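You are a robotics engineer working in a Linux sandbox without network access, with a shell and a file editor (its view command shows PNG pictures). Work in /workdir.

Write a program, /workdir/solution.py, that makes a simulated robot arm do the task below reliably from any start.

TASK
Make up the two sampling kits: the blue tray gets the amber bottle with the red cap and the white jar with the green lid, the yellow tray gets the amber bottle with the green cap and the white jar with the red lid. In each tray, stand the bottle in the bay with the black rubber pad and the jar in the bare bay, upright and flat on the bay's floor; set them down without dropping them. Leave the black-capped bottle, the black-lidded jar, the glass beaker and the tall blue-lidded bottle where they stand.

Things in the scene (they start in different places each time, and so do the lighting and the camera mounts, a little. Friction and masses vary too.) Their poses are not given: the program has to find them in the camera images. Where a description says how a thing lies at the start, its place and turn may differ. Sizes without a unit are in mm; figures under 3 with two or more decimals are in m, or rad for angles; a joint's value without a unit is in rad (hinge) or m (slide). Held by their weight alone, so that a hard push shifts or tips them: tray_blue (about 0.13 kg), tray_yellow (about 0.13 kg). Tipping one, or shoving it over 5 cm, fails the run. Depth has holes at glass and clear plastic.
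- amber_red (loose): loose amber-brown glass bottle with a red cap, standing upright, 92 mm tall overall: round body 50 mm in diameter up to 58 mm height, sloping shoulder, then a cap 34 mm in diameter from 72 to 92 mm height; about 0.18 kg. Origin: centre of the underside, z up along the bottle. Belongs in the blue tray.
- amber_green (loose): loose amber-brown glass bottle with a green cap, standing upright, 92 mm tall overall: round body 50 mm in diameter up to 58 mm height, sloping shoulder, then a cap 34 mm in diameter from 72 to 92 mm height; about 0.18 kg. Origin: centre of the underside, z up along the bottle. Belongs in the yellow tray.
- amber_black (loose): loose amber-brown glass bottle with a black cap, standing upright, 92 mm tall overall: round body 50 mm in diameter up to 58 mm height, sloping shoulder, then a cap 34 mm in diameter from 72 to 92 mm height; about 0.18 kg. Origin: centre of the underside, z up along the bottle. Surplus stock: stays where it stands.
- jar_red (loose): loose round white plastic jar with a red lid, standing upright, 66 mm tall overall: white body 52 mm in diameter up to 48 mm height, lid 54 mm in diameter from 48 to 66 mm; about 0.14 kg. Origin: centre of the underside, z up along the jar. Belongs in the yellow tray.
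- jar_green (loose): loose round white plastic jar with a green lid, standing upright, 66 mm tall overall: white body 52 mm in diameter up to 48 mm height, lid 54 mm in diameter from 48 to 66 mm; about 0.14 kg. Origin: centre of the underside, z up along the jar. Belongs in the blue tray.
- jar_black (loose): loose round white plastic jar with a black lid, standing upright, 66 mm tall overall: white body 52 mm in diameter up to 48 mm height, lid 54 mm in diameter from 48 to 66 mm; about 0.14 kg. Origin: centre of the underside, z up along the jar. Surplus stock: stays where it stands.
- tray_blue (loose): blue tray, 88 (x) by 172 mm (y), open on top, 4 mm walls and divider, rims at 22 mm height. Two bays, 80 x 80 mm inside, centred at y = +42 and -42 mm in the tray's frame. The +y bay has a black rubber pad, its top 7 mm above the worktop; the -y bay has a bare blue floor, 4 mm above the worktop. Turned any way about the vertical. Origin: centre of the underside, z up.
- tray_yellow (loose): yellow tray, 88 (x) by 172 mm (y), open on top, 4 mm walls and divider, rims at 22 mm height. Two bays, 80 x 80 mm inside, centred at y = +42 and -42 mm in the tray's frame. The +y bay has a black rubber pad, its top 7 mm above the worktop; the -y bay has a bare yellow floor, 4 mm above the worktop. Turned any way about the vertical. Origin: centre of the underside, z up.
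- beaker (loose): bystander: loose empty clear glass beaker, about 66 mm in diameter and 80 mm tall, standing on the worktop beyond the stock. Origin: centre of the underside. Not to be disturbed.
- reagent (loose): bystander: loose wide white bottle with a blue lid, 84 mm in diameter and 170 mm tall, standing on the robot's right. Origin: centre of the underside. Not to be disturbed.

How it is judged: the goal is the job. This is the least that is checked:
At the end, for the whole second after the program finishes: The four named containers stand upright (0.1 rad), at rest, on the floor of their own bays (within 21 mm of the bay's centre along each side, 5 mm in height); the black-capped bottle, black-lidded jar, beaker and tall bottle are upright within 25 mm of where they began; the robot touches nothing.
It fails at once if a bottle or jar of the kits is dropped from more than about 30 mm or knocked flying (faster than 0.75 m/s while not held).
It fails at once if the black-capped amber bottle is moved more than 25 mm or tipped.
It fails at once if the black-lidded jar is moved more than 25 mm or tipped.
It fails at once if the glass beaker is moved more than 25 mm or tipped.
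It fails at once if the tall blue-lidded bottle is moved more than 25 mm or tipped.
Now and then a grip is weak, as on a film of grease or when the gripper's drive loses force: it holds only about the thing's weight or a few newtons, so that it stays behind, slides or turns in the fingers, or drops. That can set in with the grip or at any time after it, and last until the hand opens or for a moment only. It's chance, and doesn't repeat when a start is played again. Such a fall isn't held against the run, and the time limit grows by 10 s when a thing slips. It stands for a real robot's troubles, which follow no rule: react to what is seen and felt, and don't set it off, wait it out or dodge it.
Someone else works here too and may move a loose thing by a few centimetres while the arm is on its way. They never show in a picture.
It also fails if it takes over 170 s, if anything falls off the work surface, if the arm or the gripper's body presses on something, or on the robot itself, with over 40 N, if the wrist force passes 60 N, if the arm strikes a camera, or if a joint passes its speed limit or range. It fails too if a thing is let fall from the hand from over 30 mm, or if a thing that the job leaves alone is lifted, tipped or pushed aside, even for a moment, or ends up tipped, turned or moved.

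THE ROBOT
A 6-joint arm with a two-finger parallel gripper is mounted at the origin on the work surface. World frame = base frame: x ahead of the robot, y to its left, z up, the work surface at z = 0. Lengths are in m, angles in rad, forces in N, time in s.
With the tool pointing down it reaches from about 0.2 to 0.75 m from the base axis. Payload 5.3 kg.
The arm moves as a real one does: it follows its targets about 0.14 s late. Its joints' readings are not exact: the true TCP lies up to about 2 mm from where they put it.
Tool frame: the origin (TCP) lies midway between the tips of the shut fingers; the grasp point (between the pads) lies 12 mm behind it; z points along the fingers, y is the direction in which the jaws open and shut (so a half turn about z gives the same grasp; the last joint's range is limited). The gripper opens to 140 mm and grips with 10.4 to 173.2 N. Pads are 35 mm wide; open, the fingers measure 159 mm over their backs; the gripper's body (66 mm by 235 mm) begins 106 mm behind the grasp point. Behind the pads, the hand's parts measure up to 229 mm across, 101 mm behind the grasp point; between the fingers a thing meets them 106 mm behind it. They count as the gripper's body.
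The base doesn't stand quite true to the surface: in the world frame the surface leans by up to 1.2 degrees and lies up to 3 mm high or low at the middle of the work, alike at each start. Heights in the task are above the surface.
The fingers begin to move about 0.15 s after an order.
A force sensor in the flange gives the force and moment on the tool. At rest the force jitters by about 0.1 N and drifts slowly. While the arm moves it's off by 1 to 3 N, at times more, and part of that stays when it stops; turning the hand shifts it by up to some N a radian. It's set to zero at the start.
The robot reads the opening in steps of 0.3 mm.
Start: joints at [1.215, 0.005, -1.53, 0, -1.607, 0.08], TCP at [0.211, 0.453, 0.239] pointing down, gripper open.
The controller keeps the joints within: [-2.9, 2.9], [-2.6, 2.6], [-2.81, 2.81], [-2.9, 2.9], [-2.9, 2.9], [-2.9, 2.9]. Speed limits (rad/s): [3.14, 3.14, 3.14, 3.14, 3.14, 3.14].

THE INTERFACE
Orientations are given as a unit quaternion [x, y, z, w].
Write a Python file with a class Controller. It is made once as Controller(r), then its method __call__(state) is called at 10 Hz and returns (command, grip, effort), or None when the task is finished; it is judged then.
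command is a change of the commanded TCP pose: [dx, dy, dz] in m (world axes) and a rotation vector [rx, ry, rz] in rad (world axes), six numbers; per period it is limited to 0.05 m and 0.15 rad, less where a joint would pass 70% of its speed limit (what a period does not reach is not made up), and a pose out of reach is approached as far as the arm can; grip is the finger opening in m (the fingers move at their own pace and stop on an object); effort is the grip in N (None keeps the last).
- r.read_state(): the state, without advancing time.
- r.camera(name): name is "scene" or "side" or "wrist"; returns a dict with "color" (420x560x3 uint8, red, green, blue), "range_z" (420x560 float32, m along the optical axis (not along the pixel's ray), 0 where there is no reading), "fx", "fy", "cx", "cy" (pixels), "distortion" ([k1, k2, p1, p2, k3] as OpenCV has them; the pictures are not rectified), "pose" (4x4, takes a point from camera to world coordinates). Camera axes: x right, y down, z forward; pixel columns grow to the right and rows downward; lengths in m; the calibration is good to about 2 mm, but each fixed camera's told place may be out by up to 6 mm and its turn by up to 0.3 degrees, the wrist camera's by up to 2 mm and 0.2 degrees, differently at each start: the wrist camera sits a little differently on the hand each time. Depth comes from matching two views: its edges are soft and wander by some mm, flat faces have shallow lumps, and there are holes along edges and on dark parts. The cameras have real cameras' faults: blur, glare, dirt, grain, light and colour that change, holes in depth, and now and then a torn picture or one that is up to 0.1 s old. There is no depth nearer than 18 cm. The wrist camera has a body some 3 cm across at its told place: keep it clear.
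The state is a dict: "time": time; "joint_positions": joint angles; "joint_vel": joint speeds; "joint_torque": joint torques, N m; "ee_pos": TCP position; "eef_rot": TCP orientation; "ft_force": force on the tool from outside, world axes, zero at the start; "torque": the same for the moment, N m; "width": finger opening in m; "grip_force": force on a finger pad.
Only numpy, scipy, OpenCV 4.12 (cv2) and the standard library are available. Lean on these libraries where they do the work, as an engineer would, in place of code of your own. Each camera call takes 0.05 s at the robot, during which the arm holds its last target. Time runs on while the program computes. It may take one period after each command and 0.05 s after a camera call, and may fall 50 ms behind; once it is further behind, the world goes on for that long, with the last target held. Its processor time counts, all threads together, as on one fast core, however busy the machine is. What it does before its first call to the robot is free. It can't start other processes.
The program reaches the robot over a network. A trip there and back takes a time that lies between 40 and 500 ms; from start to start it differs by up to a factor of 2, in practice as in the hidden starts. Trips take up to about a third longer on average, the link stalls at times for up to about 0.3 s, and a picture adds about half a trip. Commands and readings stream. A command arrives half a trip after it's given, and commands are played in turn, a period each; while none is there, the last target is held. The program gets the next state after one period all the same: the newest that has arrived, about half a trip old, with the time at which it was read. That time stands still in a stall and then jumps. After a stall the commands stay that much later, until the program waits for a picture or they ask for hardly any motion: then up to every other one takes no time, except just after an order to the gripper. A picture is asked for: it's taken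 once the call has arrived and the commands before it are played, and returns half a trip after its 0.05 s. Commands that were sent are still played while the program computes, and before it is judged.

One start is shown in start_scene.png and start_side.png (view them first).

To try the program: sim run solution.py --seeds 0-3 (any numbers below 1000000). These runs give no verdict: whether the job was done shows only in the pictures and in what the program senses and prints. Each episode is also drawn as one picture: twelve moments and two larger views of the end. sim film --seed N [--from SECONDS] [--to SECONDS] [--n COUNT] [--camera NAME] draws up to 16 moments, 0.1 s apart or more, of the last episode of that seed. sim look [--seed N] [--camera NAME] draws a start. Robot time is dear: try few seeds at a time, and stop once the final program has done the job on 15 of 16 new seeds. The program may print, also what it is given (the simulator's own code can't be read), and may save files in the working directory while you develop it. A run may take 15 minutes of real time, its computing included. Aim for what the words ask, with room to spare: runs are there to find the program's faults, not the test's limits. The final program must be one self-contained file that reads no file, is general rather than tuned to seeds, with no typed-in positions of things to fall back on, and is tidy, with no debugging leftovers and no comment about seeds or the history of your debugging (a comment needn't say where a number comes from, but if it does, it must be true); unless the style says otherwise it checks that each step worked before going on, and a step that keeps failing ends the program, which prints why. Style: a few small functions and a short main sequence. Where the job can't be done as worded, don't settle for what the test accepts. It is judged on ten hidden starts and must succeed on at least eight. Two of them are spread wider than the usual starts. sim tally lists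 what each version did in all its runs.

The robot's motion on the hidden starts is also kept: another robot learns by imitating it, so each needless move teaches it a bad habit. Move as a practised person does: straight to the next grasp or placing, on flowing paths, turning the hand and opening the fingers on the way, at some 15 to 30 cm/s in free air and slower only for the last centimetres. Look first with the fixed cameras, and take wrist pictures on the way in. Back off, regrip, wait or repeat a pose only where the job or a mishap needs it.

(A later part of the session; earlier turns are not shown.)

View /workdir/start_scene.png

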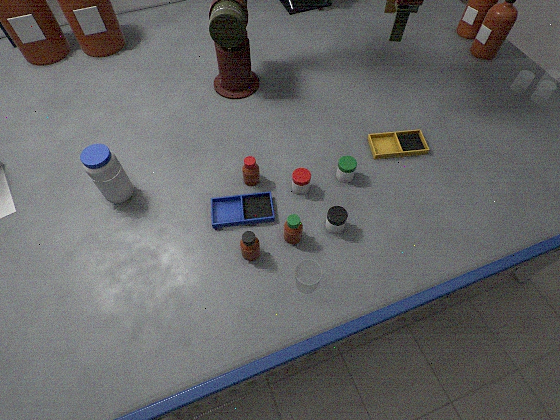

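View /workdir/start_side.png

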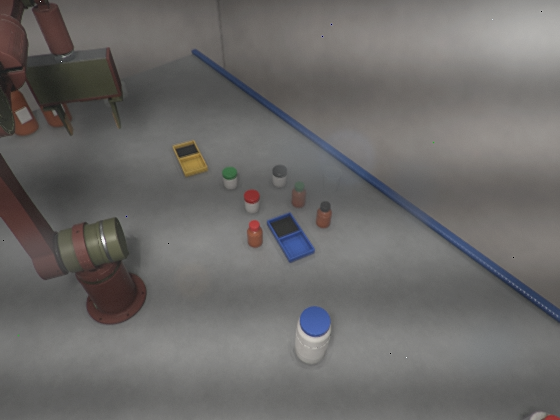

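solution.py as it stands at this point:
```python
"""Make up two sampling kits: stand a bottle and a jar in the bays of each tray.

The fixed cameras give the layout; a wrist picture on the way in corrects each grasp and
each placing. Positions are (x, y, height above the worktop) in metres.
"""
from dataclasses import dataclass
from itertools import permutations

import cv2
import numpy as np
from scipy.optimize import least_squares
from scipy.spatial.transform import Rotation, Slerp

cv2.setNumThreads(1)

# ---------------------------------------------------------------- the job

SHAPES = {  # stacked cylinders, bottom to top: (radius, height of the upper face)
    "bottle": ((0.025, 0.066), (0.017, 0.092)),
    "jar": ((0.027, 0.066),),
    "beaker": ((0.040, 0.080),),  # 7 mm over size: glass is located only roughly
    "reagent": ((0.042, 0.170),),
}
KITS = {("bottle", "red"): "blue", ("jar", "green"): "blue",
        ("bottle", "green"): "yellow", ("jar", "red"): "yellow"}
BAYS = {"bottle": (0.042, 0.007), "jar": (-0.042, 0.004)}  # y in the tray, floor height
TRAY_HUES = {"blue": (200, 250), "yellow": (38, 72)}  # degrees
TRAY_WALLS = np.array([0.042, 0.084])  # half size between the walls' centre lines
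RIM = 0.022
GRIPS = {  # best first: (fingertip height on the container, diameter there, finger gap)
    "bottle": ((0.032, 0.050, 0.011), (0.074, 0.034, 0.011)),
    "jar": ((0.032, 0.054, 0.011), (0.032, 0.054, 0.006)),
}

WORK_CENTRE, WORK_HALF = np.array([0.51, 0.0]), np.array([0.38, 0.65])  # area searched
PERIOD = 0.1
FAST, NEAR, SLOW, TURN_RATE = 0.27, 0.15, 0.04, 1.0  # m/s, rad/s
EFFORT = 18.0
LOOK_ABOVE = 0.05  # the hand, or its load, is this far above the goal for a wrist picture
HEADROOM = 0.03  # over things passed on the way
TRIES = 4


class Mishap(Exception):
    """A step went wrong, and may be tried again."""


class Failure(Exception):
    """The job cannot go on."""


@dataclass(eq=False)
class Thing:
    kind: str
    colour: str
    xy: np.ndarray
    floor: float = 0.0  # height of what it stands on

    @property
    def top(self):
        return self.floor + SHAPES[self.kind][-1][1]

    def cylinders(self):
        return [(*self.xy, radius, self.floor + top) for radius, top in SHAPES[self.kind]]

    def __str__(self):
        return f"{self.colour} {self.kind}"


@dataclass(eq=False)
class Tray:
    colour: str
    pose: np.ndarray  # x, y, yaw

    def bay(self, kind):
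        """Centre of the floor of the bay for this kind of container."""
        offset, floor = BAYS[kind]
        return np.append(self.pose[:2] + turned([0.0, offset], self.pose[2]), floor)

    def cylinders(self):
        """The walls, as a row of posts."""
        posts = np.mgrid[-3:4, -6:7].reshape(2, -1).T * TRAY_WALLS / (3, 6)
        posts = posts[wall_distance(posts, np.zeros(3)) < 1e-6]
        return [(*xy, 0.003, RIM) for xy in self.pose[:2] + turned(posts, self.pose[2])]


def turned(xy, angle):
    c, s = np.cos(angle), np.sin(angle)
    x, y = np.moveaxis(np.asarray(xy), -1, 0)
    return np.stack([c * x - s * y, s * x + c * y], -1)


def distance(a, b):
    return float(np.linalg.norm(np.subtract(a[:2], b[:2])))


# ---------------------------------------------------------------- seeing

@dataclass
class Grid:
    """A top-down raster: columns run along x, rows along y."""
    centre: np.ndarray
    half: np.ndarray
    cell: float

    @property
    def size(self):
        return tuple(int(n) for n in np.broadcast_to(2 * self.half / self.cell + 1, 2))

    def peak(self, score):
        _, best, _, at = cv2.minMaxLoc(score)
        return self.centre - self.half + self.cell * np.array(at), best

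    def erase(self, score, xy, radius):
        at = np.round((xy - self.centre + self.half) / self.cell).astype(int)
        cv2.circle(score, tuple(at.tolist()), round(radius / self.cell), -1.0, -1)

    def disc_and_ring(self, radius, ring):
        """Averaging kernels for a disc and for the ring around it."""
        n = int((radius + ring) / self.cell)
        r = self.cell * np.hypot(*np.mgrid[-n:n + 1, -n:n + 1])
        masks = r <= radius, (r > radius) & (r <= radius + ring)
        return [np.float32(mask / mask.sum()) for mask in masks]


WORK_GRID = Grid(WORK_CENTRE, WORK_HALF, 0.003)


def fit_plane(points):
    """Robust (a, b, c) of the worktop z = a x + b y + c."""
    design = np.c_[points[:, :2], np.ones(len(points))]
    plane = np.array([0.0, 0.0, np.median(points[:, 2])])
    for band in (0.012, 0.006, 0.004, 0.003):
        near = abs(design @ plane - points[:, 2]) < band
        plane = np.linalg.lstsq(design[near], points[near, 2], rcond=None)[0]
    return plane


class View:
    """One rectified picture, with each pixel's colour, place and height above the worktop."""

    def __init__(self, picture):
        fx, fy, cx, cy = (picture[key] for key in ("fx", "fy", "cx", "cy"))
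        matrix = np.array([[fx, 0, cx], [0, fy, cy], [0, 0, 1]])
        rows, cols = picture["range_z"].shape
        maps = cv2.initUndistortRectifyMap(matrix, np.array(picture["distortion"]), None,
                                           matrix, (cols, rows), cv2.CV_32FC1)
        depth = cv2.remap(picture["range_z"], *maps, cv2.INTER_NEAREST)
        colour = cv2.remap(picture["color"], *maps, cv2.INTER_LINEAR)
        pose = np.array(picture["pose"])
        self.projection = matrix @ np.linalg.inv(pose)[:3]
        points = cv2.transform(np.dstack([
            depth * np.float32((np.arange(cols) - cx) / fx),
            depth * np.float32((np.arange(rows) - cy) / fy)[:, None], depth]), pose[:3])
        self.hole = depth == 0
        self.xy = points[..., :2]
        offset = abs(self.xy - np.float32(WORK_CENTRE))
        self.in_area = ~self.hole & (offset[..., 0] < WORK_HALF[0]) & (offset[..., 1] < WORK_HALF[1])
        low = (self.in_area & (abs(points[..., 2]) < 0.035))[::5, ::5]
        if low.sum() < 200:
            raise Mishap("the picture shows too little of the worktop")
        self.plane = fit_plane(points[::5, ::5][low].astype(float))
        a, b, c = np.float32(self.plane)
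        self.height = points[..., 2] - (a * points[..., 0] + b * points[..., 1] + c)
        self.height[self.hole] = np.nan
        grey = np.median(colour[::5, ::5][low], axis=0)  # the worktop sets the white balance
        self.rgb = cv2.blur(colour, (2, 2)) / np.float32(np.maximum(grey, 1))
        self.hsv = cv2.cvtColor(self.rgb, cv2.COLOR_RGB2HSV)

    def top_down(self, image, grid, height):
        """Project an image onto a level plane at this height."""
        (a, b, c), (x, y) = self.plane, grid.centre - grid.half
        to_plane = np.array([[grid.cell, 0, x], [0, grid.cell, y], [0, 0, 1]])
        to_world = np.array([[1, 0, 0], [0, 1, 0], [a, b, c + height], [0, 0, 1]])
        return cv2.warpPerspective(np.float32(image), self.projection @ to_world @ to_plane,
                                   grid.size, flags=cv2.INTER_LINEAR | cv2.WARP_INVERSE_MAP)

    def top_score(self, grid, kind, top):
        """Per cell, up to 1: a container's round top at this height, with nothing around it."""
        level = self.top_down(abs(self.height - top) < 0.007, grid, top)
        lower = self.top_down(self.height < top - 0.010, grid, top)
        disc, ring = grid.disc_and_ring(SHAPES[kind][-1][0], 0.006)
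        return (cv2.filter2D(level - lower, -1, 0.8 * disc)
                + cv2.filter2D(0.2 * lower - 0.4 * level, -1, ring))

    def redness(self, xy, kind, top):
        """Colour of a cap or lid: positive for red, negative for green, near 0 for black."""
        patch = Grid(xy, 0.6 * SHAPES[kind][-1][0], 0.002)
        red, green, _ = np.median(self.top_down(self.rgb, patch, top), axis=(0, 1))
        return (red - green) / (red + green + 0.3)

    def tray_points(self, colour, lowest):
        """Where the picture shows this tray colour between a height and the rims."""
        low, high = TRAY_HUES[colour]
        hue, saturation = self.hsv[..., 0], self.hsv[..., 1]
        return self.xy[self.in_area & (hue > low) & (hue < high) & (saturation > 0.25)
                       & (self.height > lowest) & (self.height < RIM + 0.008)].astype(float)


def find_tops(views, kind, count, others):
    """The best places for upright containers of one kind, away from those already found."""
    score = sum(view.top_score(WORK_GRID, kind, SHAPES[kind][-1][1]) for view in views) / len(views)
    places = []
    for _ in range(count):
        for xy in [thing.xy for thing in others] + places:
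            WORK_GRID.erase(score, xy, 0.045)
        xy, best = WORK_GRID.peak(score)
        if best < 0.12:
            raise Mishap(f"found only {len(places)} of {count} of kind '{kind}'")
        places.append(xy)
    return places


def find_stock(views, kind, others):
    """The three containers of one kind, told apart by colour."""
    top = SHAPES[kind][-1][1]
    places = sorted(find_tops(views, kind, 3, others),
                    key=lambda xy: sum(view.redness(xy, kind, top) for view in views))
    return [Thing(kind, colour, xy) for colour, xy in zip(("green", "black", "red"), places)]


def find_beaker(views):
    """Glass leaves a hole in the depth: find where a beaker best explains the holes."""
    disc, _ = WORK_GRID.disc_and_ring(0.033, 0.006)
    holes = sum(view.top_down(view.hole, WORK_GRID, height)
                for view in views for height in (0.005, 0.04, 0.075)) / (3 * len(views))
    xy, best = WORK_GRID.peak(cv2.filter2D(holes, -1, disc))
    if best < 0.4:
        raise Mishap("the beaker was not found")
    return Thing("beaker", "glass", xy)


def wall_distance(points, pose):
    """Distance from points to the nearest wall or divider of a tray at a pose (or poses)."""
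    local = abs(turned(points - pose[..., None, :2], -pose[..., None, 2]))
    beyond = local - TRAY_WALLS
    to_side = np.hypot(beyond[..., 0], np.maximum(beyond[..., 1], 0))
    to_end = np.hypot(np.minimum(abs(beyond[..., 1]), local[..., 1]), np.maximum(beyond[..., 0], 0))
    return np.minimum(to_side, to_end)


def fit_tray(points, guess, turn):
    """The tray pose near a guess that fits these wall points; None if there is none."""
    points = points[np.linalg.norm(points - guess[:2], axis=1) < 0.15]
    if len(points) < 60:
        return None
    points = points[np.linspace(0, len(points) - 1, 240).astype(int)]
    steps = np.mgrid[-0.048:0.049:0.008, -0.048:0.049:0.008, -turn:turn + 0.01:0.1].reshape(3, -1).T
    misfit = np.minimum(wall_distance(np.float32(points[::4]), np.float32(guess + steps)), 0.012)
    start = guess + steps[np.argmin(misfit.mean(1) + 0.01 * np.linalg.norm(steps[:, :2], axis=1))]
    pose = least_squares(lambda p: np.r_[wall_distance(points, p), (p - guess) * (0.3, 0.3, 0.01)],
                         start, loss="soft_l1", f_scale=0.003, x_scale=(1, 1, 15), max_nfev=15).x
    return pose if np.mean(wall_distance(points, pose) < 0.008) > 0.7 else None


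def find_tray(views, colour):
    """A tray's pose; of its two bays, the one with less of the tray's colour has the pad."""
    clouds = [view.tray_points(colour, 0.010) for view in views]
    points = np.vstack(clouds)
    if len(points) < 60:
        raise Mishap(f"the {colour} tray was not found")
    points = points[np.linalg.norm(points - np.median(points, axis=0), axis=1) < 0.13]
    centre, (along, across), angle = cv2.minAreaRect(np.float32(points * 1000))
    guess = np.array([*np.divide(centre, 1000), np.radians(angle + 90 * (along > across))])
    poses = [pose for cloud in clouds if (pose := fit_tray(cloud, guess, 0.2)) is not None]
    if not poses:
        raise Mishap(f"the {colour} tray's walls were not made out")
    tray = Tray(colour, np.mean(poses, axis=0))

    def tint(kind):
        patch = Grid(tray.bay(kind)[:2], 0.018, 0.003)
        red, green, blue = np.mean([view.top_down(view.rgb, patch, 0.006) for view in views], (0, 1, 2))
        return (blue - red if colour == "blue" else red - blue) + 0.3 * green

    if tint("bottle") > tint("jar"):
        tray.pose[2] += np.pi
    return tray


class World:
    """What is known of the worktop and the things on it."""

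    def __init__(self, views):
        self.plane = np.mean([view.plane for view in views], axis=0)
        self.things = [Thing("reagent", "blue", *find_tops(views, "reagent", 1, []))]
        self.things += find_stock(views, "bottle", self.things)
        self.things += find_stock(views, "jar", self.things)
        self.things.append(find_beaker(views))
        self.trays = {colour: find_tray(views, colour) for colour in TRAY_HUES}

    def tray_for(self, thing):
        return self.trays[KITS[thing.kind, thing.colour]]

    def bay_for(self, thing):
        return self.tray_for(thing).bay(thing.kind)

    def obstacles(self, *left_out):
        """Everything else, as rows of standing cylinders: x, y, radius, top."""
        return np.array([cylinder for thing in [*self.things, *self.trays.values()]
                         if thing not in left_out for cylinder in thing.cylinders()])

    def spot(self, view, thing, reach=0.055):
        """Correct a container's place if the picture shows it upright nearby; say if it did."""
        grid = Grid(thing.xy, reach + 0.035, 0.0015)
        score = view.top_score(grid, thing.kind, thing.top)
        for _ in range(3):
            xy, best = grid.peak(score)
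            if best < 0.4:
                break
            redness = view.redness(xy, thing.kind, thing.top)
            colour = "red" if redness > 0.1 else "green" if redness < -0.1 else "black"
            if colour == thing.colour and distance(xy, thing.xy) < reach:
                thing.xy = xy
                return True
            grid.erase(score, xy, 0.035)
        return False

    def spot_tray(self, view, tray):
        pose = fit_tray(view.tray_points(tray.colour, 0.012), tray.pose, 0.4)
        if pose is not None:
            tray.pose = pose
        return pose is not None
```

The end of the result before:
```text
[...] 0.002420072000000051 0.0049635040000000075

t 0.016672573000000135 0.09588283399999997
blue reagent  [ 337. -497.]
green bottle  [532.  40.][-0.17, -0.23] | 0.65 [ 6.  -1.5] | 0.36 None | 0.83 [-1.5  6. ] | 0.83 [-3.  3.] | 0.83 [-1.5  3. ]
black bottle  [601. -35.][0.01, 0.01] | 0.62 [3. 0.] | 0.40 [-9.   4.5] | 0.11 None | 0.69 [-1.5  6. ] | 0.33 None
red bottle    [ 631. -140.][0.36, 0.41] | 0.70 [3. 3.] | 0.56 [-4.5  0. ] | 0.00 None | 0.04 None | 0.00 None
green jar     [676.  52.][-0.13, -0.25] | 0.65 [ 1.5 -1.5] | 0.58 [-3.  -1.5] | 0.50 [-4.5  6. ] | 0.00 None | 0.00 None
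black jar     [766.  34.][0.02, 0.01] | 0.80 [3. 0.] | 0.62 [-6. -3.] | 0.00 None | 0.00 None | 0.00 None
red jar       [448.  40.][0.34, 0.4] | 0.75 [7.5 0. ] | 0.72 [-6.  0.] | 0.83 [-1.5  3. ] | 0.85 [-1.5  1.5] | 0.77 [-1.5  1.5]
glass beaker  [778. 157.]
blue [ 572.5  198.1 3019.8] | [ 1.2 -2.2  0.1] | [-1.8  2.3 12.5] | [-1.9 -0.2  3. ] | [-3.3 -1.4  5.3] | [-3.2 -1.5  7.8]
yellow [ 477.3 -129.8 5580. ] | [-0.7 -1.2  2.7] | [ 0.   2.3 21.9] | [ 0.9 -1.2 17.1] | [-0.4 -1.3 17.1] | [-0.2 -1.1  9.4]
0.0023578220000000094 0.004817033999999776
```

```bash
cd /workdir; cat > fk.py <<'E'
import pickle,glob,numpy as np
from scipy.optimize import least_squares
from scipy.spatial.transform import Rotation as R
np.set_printoptions(precision=4,suppress=True,linewidth=160)
S=[st for f in glob.glob('data/p_*') for st,c in pickle.load(open(f,'rb'))[0]]
q=np.array([s['joint_positions'] for s in S]);p=np.array([s['ee_pos'] for s in S]);rot=R.from_quat([s['eef_rot'] for s in S])
print(q[::12][:7],p[::12][:7])
c,s=np.cos(q[:,0]),np.sin(q[:,0]);r=c*p[:,0]+s*p[:,1];l=-s*p[:,0]+c*p[:,1];print('lat',l.mean(),l.std())
a=q[:,1];b=a-q[:,2];t=b-q[:,4];print(t.mean(),t.std())
def res(x):
    return np.r_[x[0]+x[1]*np.sin(a)+x[2]*np.sin(b)+x[3]*np.cos(b)+x[5]*np.sin(t)-r, x[4]+x[1]*np.cos(a)+x[2]*np.cos(b)-x[3]*np.sin(b)+x[5]*np.cos(t)-p[:,2]]
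o=least_squares(res,[0,.4,.4,0,.3,.4]);print(o.x,o.fun.std())
E
python3 fk.py
```

```text
[[ 1.2152  0.0056 -1.5302  0.0002 -1.6067  0.0802]
 [ 0.8446 -0.1518 -1.6541  0.0002 -1.6352  0.0173]
 [ 0.3899 -0.1281 -1.6279  0.0002 -1.6486 -0.0687]
 [ 0.0899 -0.1211 -1.7263  0.0002 -1.5363  0.1545]
 [ 0.089  -0.1064 -1.8317  0.0002 -1.4171  0.1546]
 [ 0.089  -0.1061 -1.8345  0.0002 -1.4131  0.1546]
 [ 1.1944 -0.0081 -1.5424  0.0002 -1.6067  0.0802]] [[0.2109 0.4531 0.238 ]
 [0.3201 0.3003 0.2501]
 [0.4237 0.1309 0.2527]
 [0.4501 0.0004 0.2007]
 [0.4499 0.     0.142 ]
 [0.4502 0.     0.1405]
 [0.2185 0.4441 0.2388]]
lat -0.03996698272374826 7.851142604269032e-06
3.141669302170902 0.0025547551379608347
[0.     0.3975 0.4966 0.     0.2521 0.4289] 7.042829350640202e-07
```

```bash
cd /workdir; cp solution.py seeing.txt; cat > moving.txt <<'E'

    def look_closely(self, view, *left_out):
        """Take in a wrist picture: the worktop, and any neighbour that it shows."""
        self.wrist_planes.append(view.plane)
        self.plane = np.median(self.wrist_planes, axis=0)
        for thing in self.things:
            if thing.kind in GRIPS and thing not in left_out:
                self.spot(view, thing)

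    def surface(self, xy):
        return self.plane @ (xy[0], xy[1], 1)


# ---------------------------------------------------------------- planning

def pointing_down(yaw):
    return Rotation.from_euler("xz", np.stack(np.broadcast_arrays(np.pi, yaw), -1))


def hand_points(opening):
    """Points on the fingers and on the underside of the gripper's body, in the tool frame."""
    fingers = [(x, side * (opening / 2 + back), z) for x in (-0.0175, 0, 0.0175) for side in (-1, 1)
               for z, thickness in ((0, 0.010), (-0.03, 0.0115), (-0.06, 0.013), (-0.09, 0.015))
               for back in (0, thickness)]
    body = [(x, y, -0.113) for x in (-0.033, 0.033) for y in np.linspace(-0.118, 0.118, 9)]
    return np.array(fingers + body)


def clearance(tcp, rotations, opening, obstacles):
    """For each orientation of the hand, its least distance from the obstacles."""
    obstacles = obstacles[np.argsort(np.linalg.norm(obstacles[:, :2] - tcp[:2], axis=1) - obstacles[:, 2]
                                     - obstacles[:, 3])[:16]]
    points = tcp + np.einsum("nij,pj->npi", rotations.as_matrix().reshape(-1, 3, 3), hand_points(opening))
    beside = np.hypot(points[..., 0, None] - obstacles[:, 0], points[..., 1, None] - obstacles[:, 1])
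    return np.maximum(beside - obstacles[:, 2], points[..., 2, None] - obstacles[:, 3]).min(axis=(1, 2))


def choose_turn(tcp, opening, obstacles, present):
    """The downward orientation that keeps clear of things with the least turning; its clearance."""
    yaws = np.arctan2(tcp[1], tcp[0]) + np.arange(-2.2, 2.21, 0.08)
    rotations = pointing_down(yaws)
    room = clearance(tcp, rotations, opening, obstacles[obstacles[:, 3] > RIM])
    best = np.argmax(np.minimum(room, 0.018) - 0.005 * (rotations * present.inv()).magnitude())
    return rotations[best], room[best]


@dataclass
class Grasp:
    tcp: np.ndarray
    rotation: Rotation
    diameter: float
    opening: float
    room: float


def plan_grasp(world, thing, present):
    """The first of the container's grips that has room for the fingers, else the roomiest."""
    grasps = []
    for height, diameter, gap in GRIPS[thing.kind]:
        tcp, opening = np.append(thing.xy, thing.floor + height), diameter + 2 * gap
        rotation, room = choose_turn(tcp, opening, world.obstacles(thing), present)
        grasps.append(Grasp(tcp, rotation, diameter, opening, room))
        if room > 0.007:
            break
    return max(grasps, key=lambda grasp: grasp.room)


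def choose_next(world, todo, arm):
    """First of the order with the least empty travel; hemmed-in containers wait their turn."""
    cramped = {thing: max(0.010 - plan_grasp(world, thing, arm.rotation).room, 0) for thing in todo}

    def cost(order):
        starts = [arm.position] + [world.bay_for(thing) for thing in order]
        return sum(distance(xy, thing.xy) for xy, thing in zip(starts, order)) + 100 * cramped[order[0]]

    return min(permutations(todo), key=cost)[0]


def route(start, goal, obstacles, hang):
    """Corners of a low arch from start to goal, for a hand with a load hanging this far below it."""
    line = start[:2] + np.linspace(0, 1, 41)[:, None] * (goal - start)[:2]
    gaps = np.linalg.norm(line[:, None] - obstacles[:, :2], axis=2) - obstacles[:, 2]
    needed = np.where(gaps < 0.075, obstacles[:, 3], 0).max(axis=1) + hang + HEADROOM
    cruise = max(needed.max(), goal[2] + 0.015)
    if start[2] >= cruise:
        return [np.append(line[36], cruise), goal]
    first = np.argmax(needed > start[2]) if needed.max() > start[2] else 20
    last = 40 - np.argmax(needed[::-1] > goal[2]) if needed.max() > goal[2] else 20
    return [np.append(line[first], cruise), np.append(line[max(first, last)], cruise), goal]


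# ---------------------------------------------------------------- moving

class Arm:
    """Streams commands. Its generators yield one command per period."""

    def __init__(self, robot):
        self.robot = robot
        self.state = robot.read_state()
        self.target = np.array(self.state["ee_pos"], float)  # commanded, in the world frame
        self.rotation = Rotation.from_quat(self.state["eef_rot"])
        self.opening = self.state["width"]
        self.world = None
        self.held = False

    @property
    def position(self):
        return self.target - (0, 0, self.world.surface(self.target))

    @property
    def push(self):
        """Upward force on the hand."""
        return self.state["ft_force"][2]

    def view(self, camera):
        return View(self.robot.camera(camera))

    def step(self, target=None, rotation=None):
        target = self.target if target is None else target
        rotation = self.rotation if rotation is None else rotation
        change = np.r_[target - self.target, (rotation * self.rotation.inv()).as_rotvec()]
        self.target, self.rotation = target, rotation
        yield change, self.opening, EFFORT
        if self.held and self.state["width"] < 0.025:
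            self.held = False
            raise Mishap("it slipped out of the fingers")

    def move(self, corners, speeds, rotation=None, opening=None, until=lambda: False):
        """Follow straight legs with rounded corners, turning the hand on the longest, level leg."""
        rotation = self.rotation if rotation is None else rotation
        points = np.array([self.target] + [p + (0, 0, self.world.surface(p)) for p in corners])
        legs = np.diff(points, axis=0)
        across = np.linalg.norm(legs[:, :2], axis=1) + 1e-6
        share = across / across.sum()
        angle = (rotation * self.rotation.inv()).magnitude()
        times = np.cumsum(np.r_[0, np.maximum(np.linalg.norm(legs, axis=1) / speeds,
                                              share * angle / TURN_RATE) + 1e-6])
        knots = np.c_[points, np.r_[0, np.cumsum(share)]]
        ticks = np.linspace(0, times[-1], int(np.ceil(times[-1] / PERIOD)) + 1)
        window = np.array([1, 2, 2, 1]) / 6
        path = np.transpose([np.convolve(np.pad(np.interp(ticks, times, column), 3, "edge"), window, "valid")
                             for column in knots.T])[1:]
        turn = Slerp([0, 1], Rotation.concatenate([self.rotation, rotation]))
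        for *target, progress in path:
            if opening is not None and progress > 0.6:
                self.opening = opening
            yield from self.step(np.array(target), turn(np.clip(progress, 0, 1)))
            if until():
                return

    def wait(self, until, seconds):
        """Hold still until a condition is met; say whether it was."""
        for _ in range(round(seconds / PERIOD)):
            if until():
                return True
            yield from self.step()
        return until()

    def arrived(self):
        return np.linalg.norm(self.state["ee_pos"] - self.target) < 0.0012


def approach(arm, world, thing, goal, rotation, hang, opening=None):
    """Arch over to a point above a goal."""
    left_out = [thing] if arm.held else []
    corners = route(arm.position, goal, world.obstacles(*left_out), hang)
    yield from arm.move(corners, FAST, rotation, opening)


def above(xy, height):
    return np.append(xy[:2], height)


def pick(arm, world, thing):
    """Grasp a container; return the grasp."""
    grasp = plan_grasp(world, thing, arm.rotation)
    for _ in range(TRIES):
        yield from approach(arm, world, thing, above(grasp.tcp, thing.top + LOOK_ABOVE), grasp.rotation, 0, grasp.opening)
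        view = arm.view("wrist")
        world.look_closely(view, thing)
        if not world.spot(view, thing):
            raise Mishap("it is not where it stood")
        grasp = plan_grasp(world, thing, arm.rotation)
        if distance(grasp.tcp, arm.position) < 0.045:
            break
    arm.opening = grasp.opening
    yield from arm.move([above(grasp.tcp, thing.top + 0.025), grasp.tcp + (0, 0, 0.012), grasp.tcp],
                        (NEAR, NEAR, 2 * SLOW), grasp.rotation)
    arm.opening = 0.0
    yield from arm.wait(lambda: arm.state["grip_force"] > EFFORT / 2 or arm.state["width"] < 0.02, 1.5)
    print('grip', arm.state['time'], arm.state['width'], arm.state['grip_force'], grasp.room)
    if abs(arm.state["width"] - grasp.diameter) > 0.005:
        raise Mishap("the fingers did not close on it")
    arm.held = True
    return grasp


def place(arm, world, thing, grasp):
    """Carry a container to its bay, lower it until the floor bears it, and let go."""
    tray = world.tray_for(thing)
    hang = grasp.tcp[2] - thing.floor
    bay = tray.bay(thing.kind)
    rotation, _ = choose_turn(bay + (0, 0, hang), grasp.opening, world.obstacles(thing), arm.rotation)
    yield from approach(arm, world, thing, above(bay, RIM + LOOK_ABOVE + hang), rotation, hang)
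    view = arm.view("wrist")
    world.look_closely(view, thing)
    print('tray', world.spot_tray(view, tray), tray.bay(thing.kind) - bay)
    bay = tray.bay(thing.kind)
    rest = bay + (0, 0, hang + world.surface(grasp.tcp) * 0)
    unloaded = arm.push
    touching = lambda: arm.push > unloaded + 4
    yield from arm.move([above(rest, RIM + 0.02 + hang), rest + (0, 0, 0.008), rest - (0, 0, 0.001)],
                        (NEAR, NEAR, SLOW), until=touching)
    yield from arm.wait(lambda: touching() or arm.arrived(), 1.0)
    if not touching():
        yield from arm.move([rest - (0, 0, 0.010)], 0.008, until=touching)
    print('down', arm.state['time'], arm.position - rest, arm.push - unloaded)
    arm.held, arm.opening = False, grasp.opening
    thing.xy, thing.floor = bay[:2], bay[2]
    yield from arm.wait(lambda: arm.state["width"] > grasp.diameter + 0.004, 1.5)


def make_up_kits(arm):
    world = arm.world = World([arm.view("scene"), arm.view("side")])
    todo = [thing for thing in world.things if (thing.kind, thing.colour) in KITS]
    while todo:
        thing = choose_next(world, todo, arm)
        print(thing, arm.state['time'])
        grasp = yield from pick(arm, world, thing)
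        yield from place(arm, world, thing, grasp)
        todo.remove(thing)
    yield from arm.move([above(arm.position, thing.top + LOOK_ABOVE)], FAST)


class Controller:
    def __init__(self, robot):
        self.arm = Arm(robot)
        self.job = make_up_kits(self.arm)

    def __call__(self, state):
        self.arm.state = state
        try:
            return next(self.job, None)
        except (Mishap, Failure) as error:
            print(f"Stopped: {error}")
            return None
E
sed -i 's/^        self.plane = np.mean(\[view.plane for view in views\], axis=0)/&\n        self.wrist_planes = []/' seeing.txt
cat seeing.txt moving.txt > solution.py
cat > rec.txt <<'E'


import pickle as _p, time as _t
_C = Controller
class _R:
    def __init__(s, r): s.r = r; s.pics = []
    def read_state(s): return s.r.read_state()
    def camera(s, n):
        p = s.r.camera(n); s.pics.append((n, p, s.r.read_state())); return p
class Controller:
    def __init__(s, r): s.r = _R(r); s.c = _C(s.r); s.log = []
    def __call__(s, st):
        try: c = s.c(st)
        except Exception:
            import traceback; print(traceback.format_exc()); c = None
        s.log.append((dict(st), c, s.c.arm.target.copy()))
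        if c is None:
            for i in range(12 if getattr(s.c,'extra',0) else 0): pass
            f = '/workdir/data/r_%d.pkl' % (_t.time() * 1000 % 1e8); print(f)
            _p.dump((s.log, s.r.pics), open(f, 'wb'))
        return c
E
cat solution.py rec.txt > dev.py; sim run dev.py --seeds 0-3
```

```text
seed 0: ran (20.55 s, 0.13 s of it while the program computed)
  peaks (forces smoothed over 0.04 s; joint_speed as a share of its limit): {'wrist_N': 8.48, 'joint_speed': 0.21}
  printed:
    red jar 0.0
    grip 4.575 0.053474999999999995 17.9984069801867 0.019281080296278966
    tray True [-0.00089661 -0.00244694  0.        ]
    down 7.65 [ 5.55111512e-17  0.00000000e+00 -1.00000000e-03] 8.356935896053454
    green bottle 8.025
    grip 11.625 0.049679999999999995 17.98288643360138 0.026005788042168146
    tray True [ 0.00088267 -0.00043272  0.        ]
    down 14.6083 [ 0.     0.    -0.001] 7.45762381099751
    red bottle 15.0167
    grip 18.2917 0.049679999999999995 17.97584742307663 0.033725912687854215
    Stopped: it slipped out of the fingers
    /workdir/data/r_17333625.pkl
seed 1: ran (32.41 s, 0.14 s of it while the program computed)
  peaks (forces smoothed over 0.04 s; joint_speed as a share of its limit): {'wrist_N': 8.36, 'joint_speed': 0.37}
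  printed:
    green bottle 0.0
    grip 5.1167 0.049679999999999995 17.9816535115242 0.02530085789543172
    tray True [-0.0019375   0.00170528  0.        ]
    down 8.3833 [ 0.     0.    -0.001] 9.520857084909094
    red jar 8.8
    grip 11.8833 0.053474999999999995 17.992056738585234 0.023783056565260856
    tray True [-5.57786084e-05  4.54313757e-04  0.00000000e+00]
    down 14.9833 [-5.55111512e-17  2.77555756e-17 -1.00000000e-03] 5.308396118827882
    red bottle 15.375
    grip 19.1 0.049679999999999995 17.993228137493134 0.02870250371046897
    tray True [-0.00118844  0.00070625  0.        ]
    down 23.0833 [ 0.     0.    -0.001] 5.318130349442265
    green jar 23.4833
    grip 26.4667 0.053474999999999995 17.99509283155203 0.038789567018026654
    tray True [0.00014638 0.00092552 0.        ]
    down 29.8333 [-5.55111512e-17  0.00000000e+00 -1.00000000e-03] 4.459214763533815
    /workdir/data/r_17335609.pkl
seed 2: ran (36.27 s, 0.13 s of it while the program computed)
  peaks (forces smoothed over 0.04 s; joint_speed as a share of its limit): {'wrist_N': 15.35, 'joint_speed': 0.22}; upsets: ['amber_red was moved 19 mm at 4.2 s']
  printed:
    green bottle 0.0
    grip 5.275 0.049679999999999995 17.980909645557404 0.022747872054520193
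    tray True [-0.00135301 -0.00775918  0.        ]
    down 8.8583 [ 0.00000000e+00 -2.77555756e-17 -1.00000000e-03] 10.809832434011867
    green jar 9.3583
    grip 13.075 0.05313 17.997444370994344 0.06500000000000002
    tray True [-0.00296821 -0.00655965  0.        ]
    down 17.825 [ 0.        0.       -0.002875] 5.751599486009635
    red bottle 18.325
    grip 21.8667 0.049679999999999995 17.981947660446167 0.039498196032033056
    tray True [-0.00111461  0.00080744  0.        ]
    down 25.2167 [ 0.     0.    -0.001] 6.793005643306554
    red jar 25.6833
    grip 29.2333 0.05313 17.997600305825472 0.05299999999999999
    tray True [0.00028062 0.00020619 0.        ]
    down 33.5167 [ 0.00000000e+00  5.55111512e-17 -1.00000000e-03] 7.089199198618589
    /workdir/data/r_17337223.pkl
seed 3: ran (21.89 s, 0.13 s of it while the program computed)
  peaks (forces smoothed over 0.04 s; joint_speed as a share of its limit): {'wrist_N': 8.5, 'joint_speed': 0.35}; upsets: ['amber_red was moved 25 mm at 2.6 s']
  printed:
    red jar 0.0
    grip 4.7 0.053474999999999995 17.99517701205332 0.045556673245649965
    tray True [-0.00183811  0.00030911  0.        ]
    down 7.9 [ 0.00000000e+00  2.77555756e-17 -1.00000000e-03] 8.035748103968185
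    green bottle 8.4083
    grip 12.125 0.049679999999999995 17.98077553510666 0.049566607525180224
    tray True [ 0.00023841 -0.00170006  0.        ]
    down 15.4583 [ 0.     0.    -0.001] 5.603761406253762
    red bottle 15.85
    grip 19.55 0.049679999999999995 17.986830174922943 0.019439271291127814
    Stopped: it slipped out of the fingers
    /workdir/data/r_17335832.pkl
seed 0 drawn, picture: /workdir/pics/film_8_0.png
seed 1 drawn, picture: /workdir/pics/film_8_1.png
seed 2 drawn, picture: /workdir/pics/film_8_2.png
seed 3 drawn, picture: /workdir/pics/film_8_3.png
4 run
```

```bash
cd /workdir; cat > lg.py <<'E'
import pickle,sys,numpy as np
np.set_printoptions(precision=1,suppress=True,linewidth=160)
log,pics=pickle.load(open(sys.argv[1],'rb'));a,b=map(float,sys.argv[2:4])
for st,c,t in log:
    if a<=st['time']<=b: print(f"{st['time']:.2f}",st['ee_pos']*1000,t*1000,f"w {st['width']*1000:.1f} g {st['grip_force']:.1f}",st['ft_force'],st['torque']*100,c and round(c[1],3))
E
python3 lg.py data/r_17333625.pkl 13 30; echo; python3 lg.py data/r_17335832.pkl 19 30; sim film --seed 0 --from 18 --to 20.5 --n 12 --camera side;  sim film --seed 3 --from 19.5 --to 22 --n 12
```

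View /workdir/pics/film_8_0.png

View /workdir/pics/film_8_3.png

```text
13.03 [506.3 -80.8 144.8] [502.8 -99.5 102.1] w 49.7 g 18.0 [ 1.3 -3.8 -2. ] [-27.    4.9  -0.7] 0.0
13.12 [504.6 -92.1 134.9] [502.9 -99.6  99.9] w 49.7 g 18.0 [ 1.3 -1.7 -1.7] [-23.1  -4.2  -1.6] 0.0
13.50 [503.2 -99.2 104.3] [503.1 -99.7  93.4] w 49.7 g 18.0 [ 1.5 -0.1 -2.6] [-0.9 -5.1 -3.1] 0.0
13.62 [503.3 -99.2 103.4] [503.3 -99.8  82.6] w 49.7 g 18.0 [ 1.9 -0.9 -2.4] [-2.3 -5.6 -1.9] 0.0
13.72 [503.3 -99.2 102.1] [503.6 -99.9  69.7] w 49.7 g 18.0 [ 2.1 -0.6 -2.1] [-2.5 -6.  -1.6] 0.0
13.82 [503.5 -99.2  97.6] [ 503.7 -100.    57.7] w 49.7 g 18.0 [ 1.6 -0.8 -1.7] [-0.7 -5.2 -2.3] 0.0
13.92 [503.7 -99.3  90.1] [ 503.7 -100.    48.2] w 49.7 g 18.0 [ 1.4 -1.3 -2. ] [ 3.3 -5.9 -0.5] 0.0
14.03 [503.7 -99.7  77.8] [ 503.7 -100.    41.9] w 49.7 g 18.0 [ 1.6 -1.  -2.7] [-0.3 -7.3 -0.6] 0.0
14.12 [503.6 -99.8  65.4] [ 503.7 -100.    38.4] w 49.7 g 18.0 [ 2.4 -0.1 -2.9] [-1.2 -7.9 -0.5] 0.0
14.22 [503.5 -99.9  54.6] [ 503.7 -100.    36.6] w 49.7 g 18.0 [ 2.   0.1 -2.9] [-0.3 -4.8 -1.3] 0.0
14.32 [503.5 -99.9  47.1] [ 503.7 -100.    36. ] w 49.7 g 18.0 [ 2.  -0.7 -2.8] [-1.1 -5.5 -1.3] 0.0
14.43 [503.6 -99.9  41.3] [ 503.7 -100.    36. ] w 49.7 g 18.0 [ 2.1 -1.2 -3.2] [-3.5 -6.1 -1.2] 0.0
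14.50 [503.7 -99.9  39. ] [ 503.7 -100.    36. ] w 49.7 g 18.0 [ 2.4 -0.4 -2.3] [-1.6 -5.1 -1.4] 0.0
14.61 [503.9 -99.9  37.7] [ 503.7 -100.    36. ] w 49.7 g 18.0 [ 0.  -1.2  5.8] [ 1. 58. -0.] 0.072
14.72 [503.9 -99.9  37.7] [ 503.7 -100.    36. ] w 49.7 g 18.0 [ 0.  -1.4  5.8] [ 0.2 59.2  0.1] 0.072
14.82 [ 504.2 -100.    37.7] [ 503.7 -100.    36. ] w 49.7 g 18.0 [-0.9 -0.9  6.6] [14.4 88.6 -3.7] 0.072
14.92 [ 504.2 -100.    37.7] [ 503.7 -100.    36. ] w 49.7 g 18.0 [-0.8 -1.   6.7] [15.2 91.5 -3.3] 0.072
15.02 [ 504.6 -100.    37.3] [ 503.7 -100.    40.3] w 65.9 g 0.0 [ 1.9 -1.  -0.4] [-3.1 -7.3  0.2] 0.072
15.12 [ 504.3 -100.    36.9] [ 503.7 -100.    52.9] w 71.4 g 0.0 [ 1.4 -0.6  0.1] [-2.  -3.4 -1. ] 0.072
15.21 [504.1 -99.9  36.5] [ 503.7 -100.    74. ] w 71.8 g 0.0 [ 1.5 -1.2 -0. ] [-4.1 -4.1 -1.3] 0.072
15.32 [504.1 -99.9  36.5] [ 503.7 -100.    99.3] w 72.1 g 0.0 [ 1.9 -1.3  0.4] [-4.5 -7.9 -1.9] 0.072
15.41 [501.7 -99.7  37.9] [ 504.9 -100.3  123.3] w 72.1 g 0.0 [ 1.5 -1.2 -3.3] [-4.4 -2.5 -2.3] 0.072
15.53 [500.6 -99.5  53.9] [ 511.4 -102.1  141.8] w 72.1 g 0.0 [ 2.3 -1.3 -2.8] [ -5.3 -12.3  -2.9] 0.072
15.62 [501.7 -99.7  75.8] [ 526.  -106.2  151.8] w 72.1 g 0.0 [ 3.9 -0.4 -1.3] [-3.4 -8.3 -0.8] 0.072
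15.70 [502.7 -99.8  93.9] [ 547.4 -112.2  153.8] w 72.1 g 0.0 [ 2.2 -0.3  0.2] [-1.7 -8.  -1.6] 0.072
15.79 [ 505.4 -100.2  115. ] [ 571.5 -118.9  151.3] w 72.1 g 0.0 [ 2.4  0.2 -0.3] [-0.2 -2.9 -1.4] 0.072
15.93 [ 517.6 -103.2  141.5] [ 595.4 -125.6  146.9] w 72.1 g 0.0 [1.4 0.7 0.5] [ 5.8  9.6 -2.7] 0.072
16.01 [ 531.1 -106.9  150. ] [ 615.2 -131.1  142.2] w 72.1 g 0.0 [ 0.3 -0.   2.5] [ 3.3  7.  -1.5] 0.072
16.12 [ 553.7 -113.1  153.1] [ 627.1 -134.4  139.3] w 72.1 g 0.0 [ 2.  -0.5  1.1] [-1.   1.6 -1.5] 0.072
16.22 [ 576.8 -119.6  151. ] [ 631.  -135.5  138.3] w 72.1 g 0.0 [ 2.3 -0.9  0.4] [ 0.5 -6.9 -0.8] 0.072
16.32 [ 600.5 -126.3  146.4] [ 631.1 -135.6  136. ] w 72.1 g 0.0 [ 3.5 -1.2  0.1] [ -5.9 -16.8   0.1] 0.072
16.68 [ 630.4 -135.   138.8] [ 631.5 -136.   129.4] w 72.1 g 0.0 [ 2.1 -0.3 -0.4] [-2.5 -8.2 -0.6] 0.072
16.80 [ 631.  -135.1  139. ] [ 632.  -136.5  118.2] w 72.1 g 0.0 [ 2.3 -0.4 -0.5] [-1.1 -9.2 -1. ] 0.072
16.88 [ 630.9 -135.2  138.4] [ 632.4 -136.9  104.8] w 72.1 g 0.0 [ 2.7 -0.9  0. ] [-2.6 -8.6 -1.8] 0.072
16.99 [ 631.  -135.5  136.5] [ 632.5 -137.    91.4] w 72.1 g 0.0 [ 2.1 -1.4  1.8] [-2.5 -0.5 -2.3] 0.072
17.10 [ 633.  -136.2  127.5] [ 632.5 -137.    78. ] w 72.1 g 0.0 [ 3.4 -0.9  1.1] [ -4.5 -11.9  -1.3] 0.072
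17.19 [ 633.1 -136.6  115.4] [ 632.5 -137.    64.6] w 72.1 g 0.0 [ 2.9 -0.8 -0.2] [ -0.3 -10.   -1.5] 0.072
17.30 [ 632.8 -136.8  100.1] [ 632.5 -137.    51.9] w 72.1 g 0.0 [ 1.5 -0.4 -0.5] [-0.4 -4.6 -2.3] 0.072
17.40 [ 632.7 -136.8   86.8] [ 632.5 -137.    41. ] w 72.1 g 0.0 [ 1.7 -1.  -0.5] [-5.1 -4.5  0.1] 0.072
17.48 [ 632.7 -136.9   76.8] [ 632.5 -137.    33.3] w 72.1 g 0.0 [ 2.8 -0.6 -1.3] [-6.1 -7.7 -1.1] 0.072
17.60 [ 632.6 -136.8   60.4] [ 632.5 -137.    29.4] w 72.1 g 0.0 [ 2.  -0.2 -2.2] [-3.2 -7.1 -1.8] 0.072
17.69 [ 632.5 -136.8   50. ] [ 632.5 -137.    28.2] w 72.1 g 0.0 [ 1.6  0.1 -0.3] [ 1.4 -6.5 -1.6] 0.072
17.78 [ 632.5 -136.8   41. ] [ 632.5 -137.    28.2] w 72.1 g 0.0 [ 2.2 -0.5 -0. ] [-2.5 -7.6 -2.2] 0.0
17.88 [ 632.4 -136.8   34.5] [ 632.5 -137.    28.2] w 72.1 g 0.0 [ 2.6 -0.5 -1.8] [-1.6 -8.  -2.5] 0.0
18.00 [ 632.5 -136.8   30. ] [ 632.5 -137.    28.2] w 72.1 g 0.0 [ 2.5 -0.5  0.1] [-1.7 -7.1 -2.3] 0.0
18.10 [ 632.7 -136.9   29. ] [ 632.5 -137.    28.2] w 71.8 g 0.0 [ 3.  -0.8  0.3] [-1.7 -7.6 -1.4] 0.0
18.20 [ 632.8 -136.9   28.9] [ 632.5 -137.    28.2] w 51.1 g 0.0 [ 3.  -0.7  0.1] [ -1.1 -10.6  -3.8] 0.0
18.29 [ 632.8 -136.9   28.9] [ 632.5 -137.    32.5] w 49.7 g 18.0 [ 3.  -0.7  0.7] [ 1.7 -7.4 -3.4] 0.0
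18.38 [ 632.8 -136.9   28.9] [ 632.5 -137.    45.4] w 49.7 g 18.0 [ 2.8 -0.6  0.8] [ 1.6 -4.9 -0.7] 0.0
18.48 [ 632.8 -136.9   28.9] [ 632.5 -137.    66.9] w 49.7 g 6.2 [ 2.8 -0.7  0. ] [ 6.2 -1.6 -2.3] 0.0
18.59 [ 632.8 -136.9   28.9] [ 632.5 -137.    92.7] w 49.7 g 5.9 [ 2.7 -0.7  0.3] [ 4.4 -1.3 -1.3] 0.0
18.68 [ 631.4 -136.7   29.6] [ 632.2 -135.9  117.3] w 49.7 g 5.8 [ 2.2 -0.4 -2.2] [ -3.3 -12.2  -0.7] 0.0
18.78 [ 628.8 -136.3   40. ] [ 630.8 -129.4  136.6] w 49.7 g 5.8 [ 2.  -0.3 -2.6] [-3.7 -4.8 -2.1] 0.0
18.88 [ 630.  -136.4   61.4] [ 627.5 -114.5  147.4] w 33.8 g 3.9 [ 3.3 -0.  -0.9] [ -1.3 -11.9   0.4] 0.0
18.99 [ 630.8 -136.6   88.2] [622.6 -92.4 150.8] w 31.0 g 0.0 [ 1.9 -0.9 -1.2] [ 7.6 -2.3 -2.1] 0.0
19.08 [ 630.7 -136.3  109.8] [622.6 -92.4 150.8] w 4.5 g 0.0 [ 2.  -1.9 -0.3] [-15.6 -11.3  -1.6] None

19.04 [494.6 -13.8  44.4] [494.5 -14.   32.3] w 72.1 g 0.0 [ 0.7 -0.3 -1.3] [-0.5  0.  -0.8] 0.0
19.16 [494.5 -13.8  36.9] [494.5 -14.   32.3] w 72.1 g 0.0 [ 0.2 -0.9 -2.3] [-1.5  1.2 -2. ] 0.0
19.26 [494.6 -13.8  34. ] [494.5 -14.   32.3] w 72.1 g 0.0 [-0.4 -0.9 -0.1] [-1.8  0.4  0. ] 0.0
19.36 [494.8 -13.8  33.1] [494.5 -14.   32.3] w 70.7 g 0.0 [-0.3 -1.1 -0. ] [-1.   1.2 -2.5] 0.0
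19.44 [494.8 -13.8  33. ] [494.5 -14.   32.3] w 53.5 g 0.1 [-0.2 -0.8  0.2] [-2.3 -1.2 -0.9] 0.0
19.55 [495.  -13.8  33. ] [494.5 -14.   36.6] w 49.7 g 18.0 [-0.1 -1.1  2.5] [ 3.5  9.2 -1. ] 0.0
19.65 [495.  -13.8  33. ] [494.5 -14.   49.6] w 49.7 g 18.0 [ 0.  -1.1  2.6] [ 0.7  8.2 -3.4] 0.0
19.76 [494.9 -13.8  33. ] [494.5 -14.   71.3] w 49.7 g 9.5 [ 0.1 -0.7 -0.2] [ 2.8  9.5 -0.6] 0.0
19.85 [494.9 -13.8  33. ] [494.4 -12.6  96. ] w 49.7 g 9.4 [-0.  -0.9 -0.1] [ 4.3  8.5 -1.9] 0.0
19.96 [494.9 -13.8  33. ] [494.   -5.6 115.1] w 49.7 g 9.4 [-0.  -0.8 -0. ] [ 4.6  9.9 -0.4] 0.0
20.06 [491.2 -14.   36.4] [493.1  10.2 125.5] w 49.7 g 9.4 [-1.3 -0.  -6.2] [-1.7 11.1 -1. ] 0.0
20.13 [490.7 -14.   47.6] [491.8  33.2 128.7] w 49.7 g 9.3 [-0.5 -1.  -3.8] [ 2.4  5.8 -0.3] 0.0
20.26 [492.1 -13.3  74.6] [490.3  59.2 129. ] w 33.8 g 9.1 [ 0.8 -3.  -2. ] [-21.6  -3.   -1.1] 0.0
20.34 [492.7 -10.2  92.8] [490.3  59.2 129. ] w 22.8 g 0.0 [-0.8 -1.8 -0. ] [-18.8  -0.3   0.9] None
picture: /workdir/pics/part_0_0.png
picture: /workdir/pics/part_1_3.png
```

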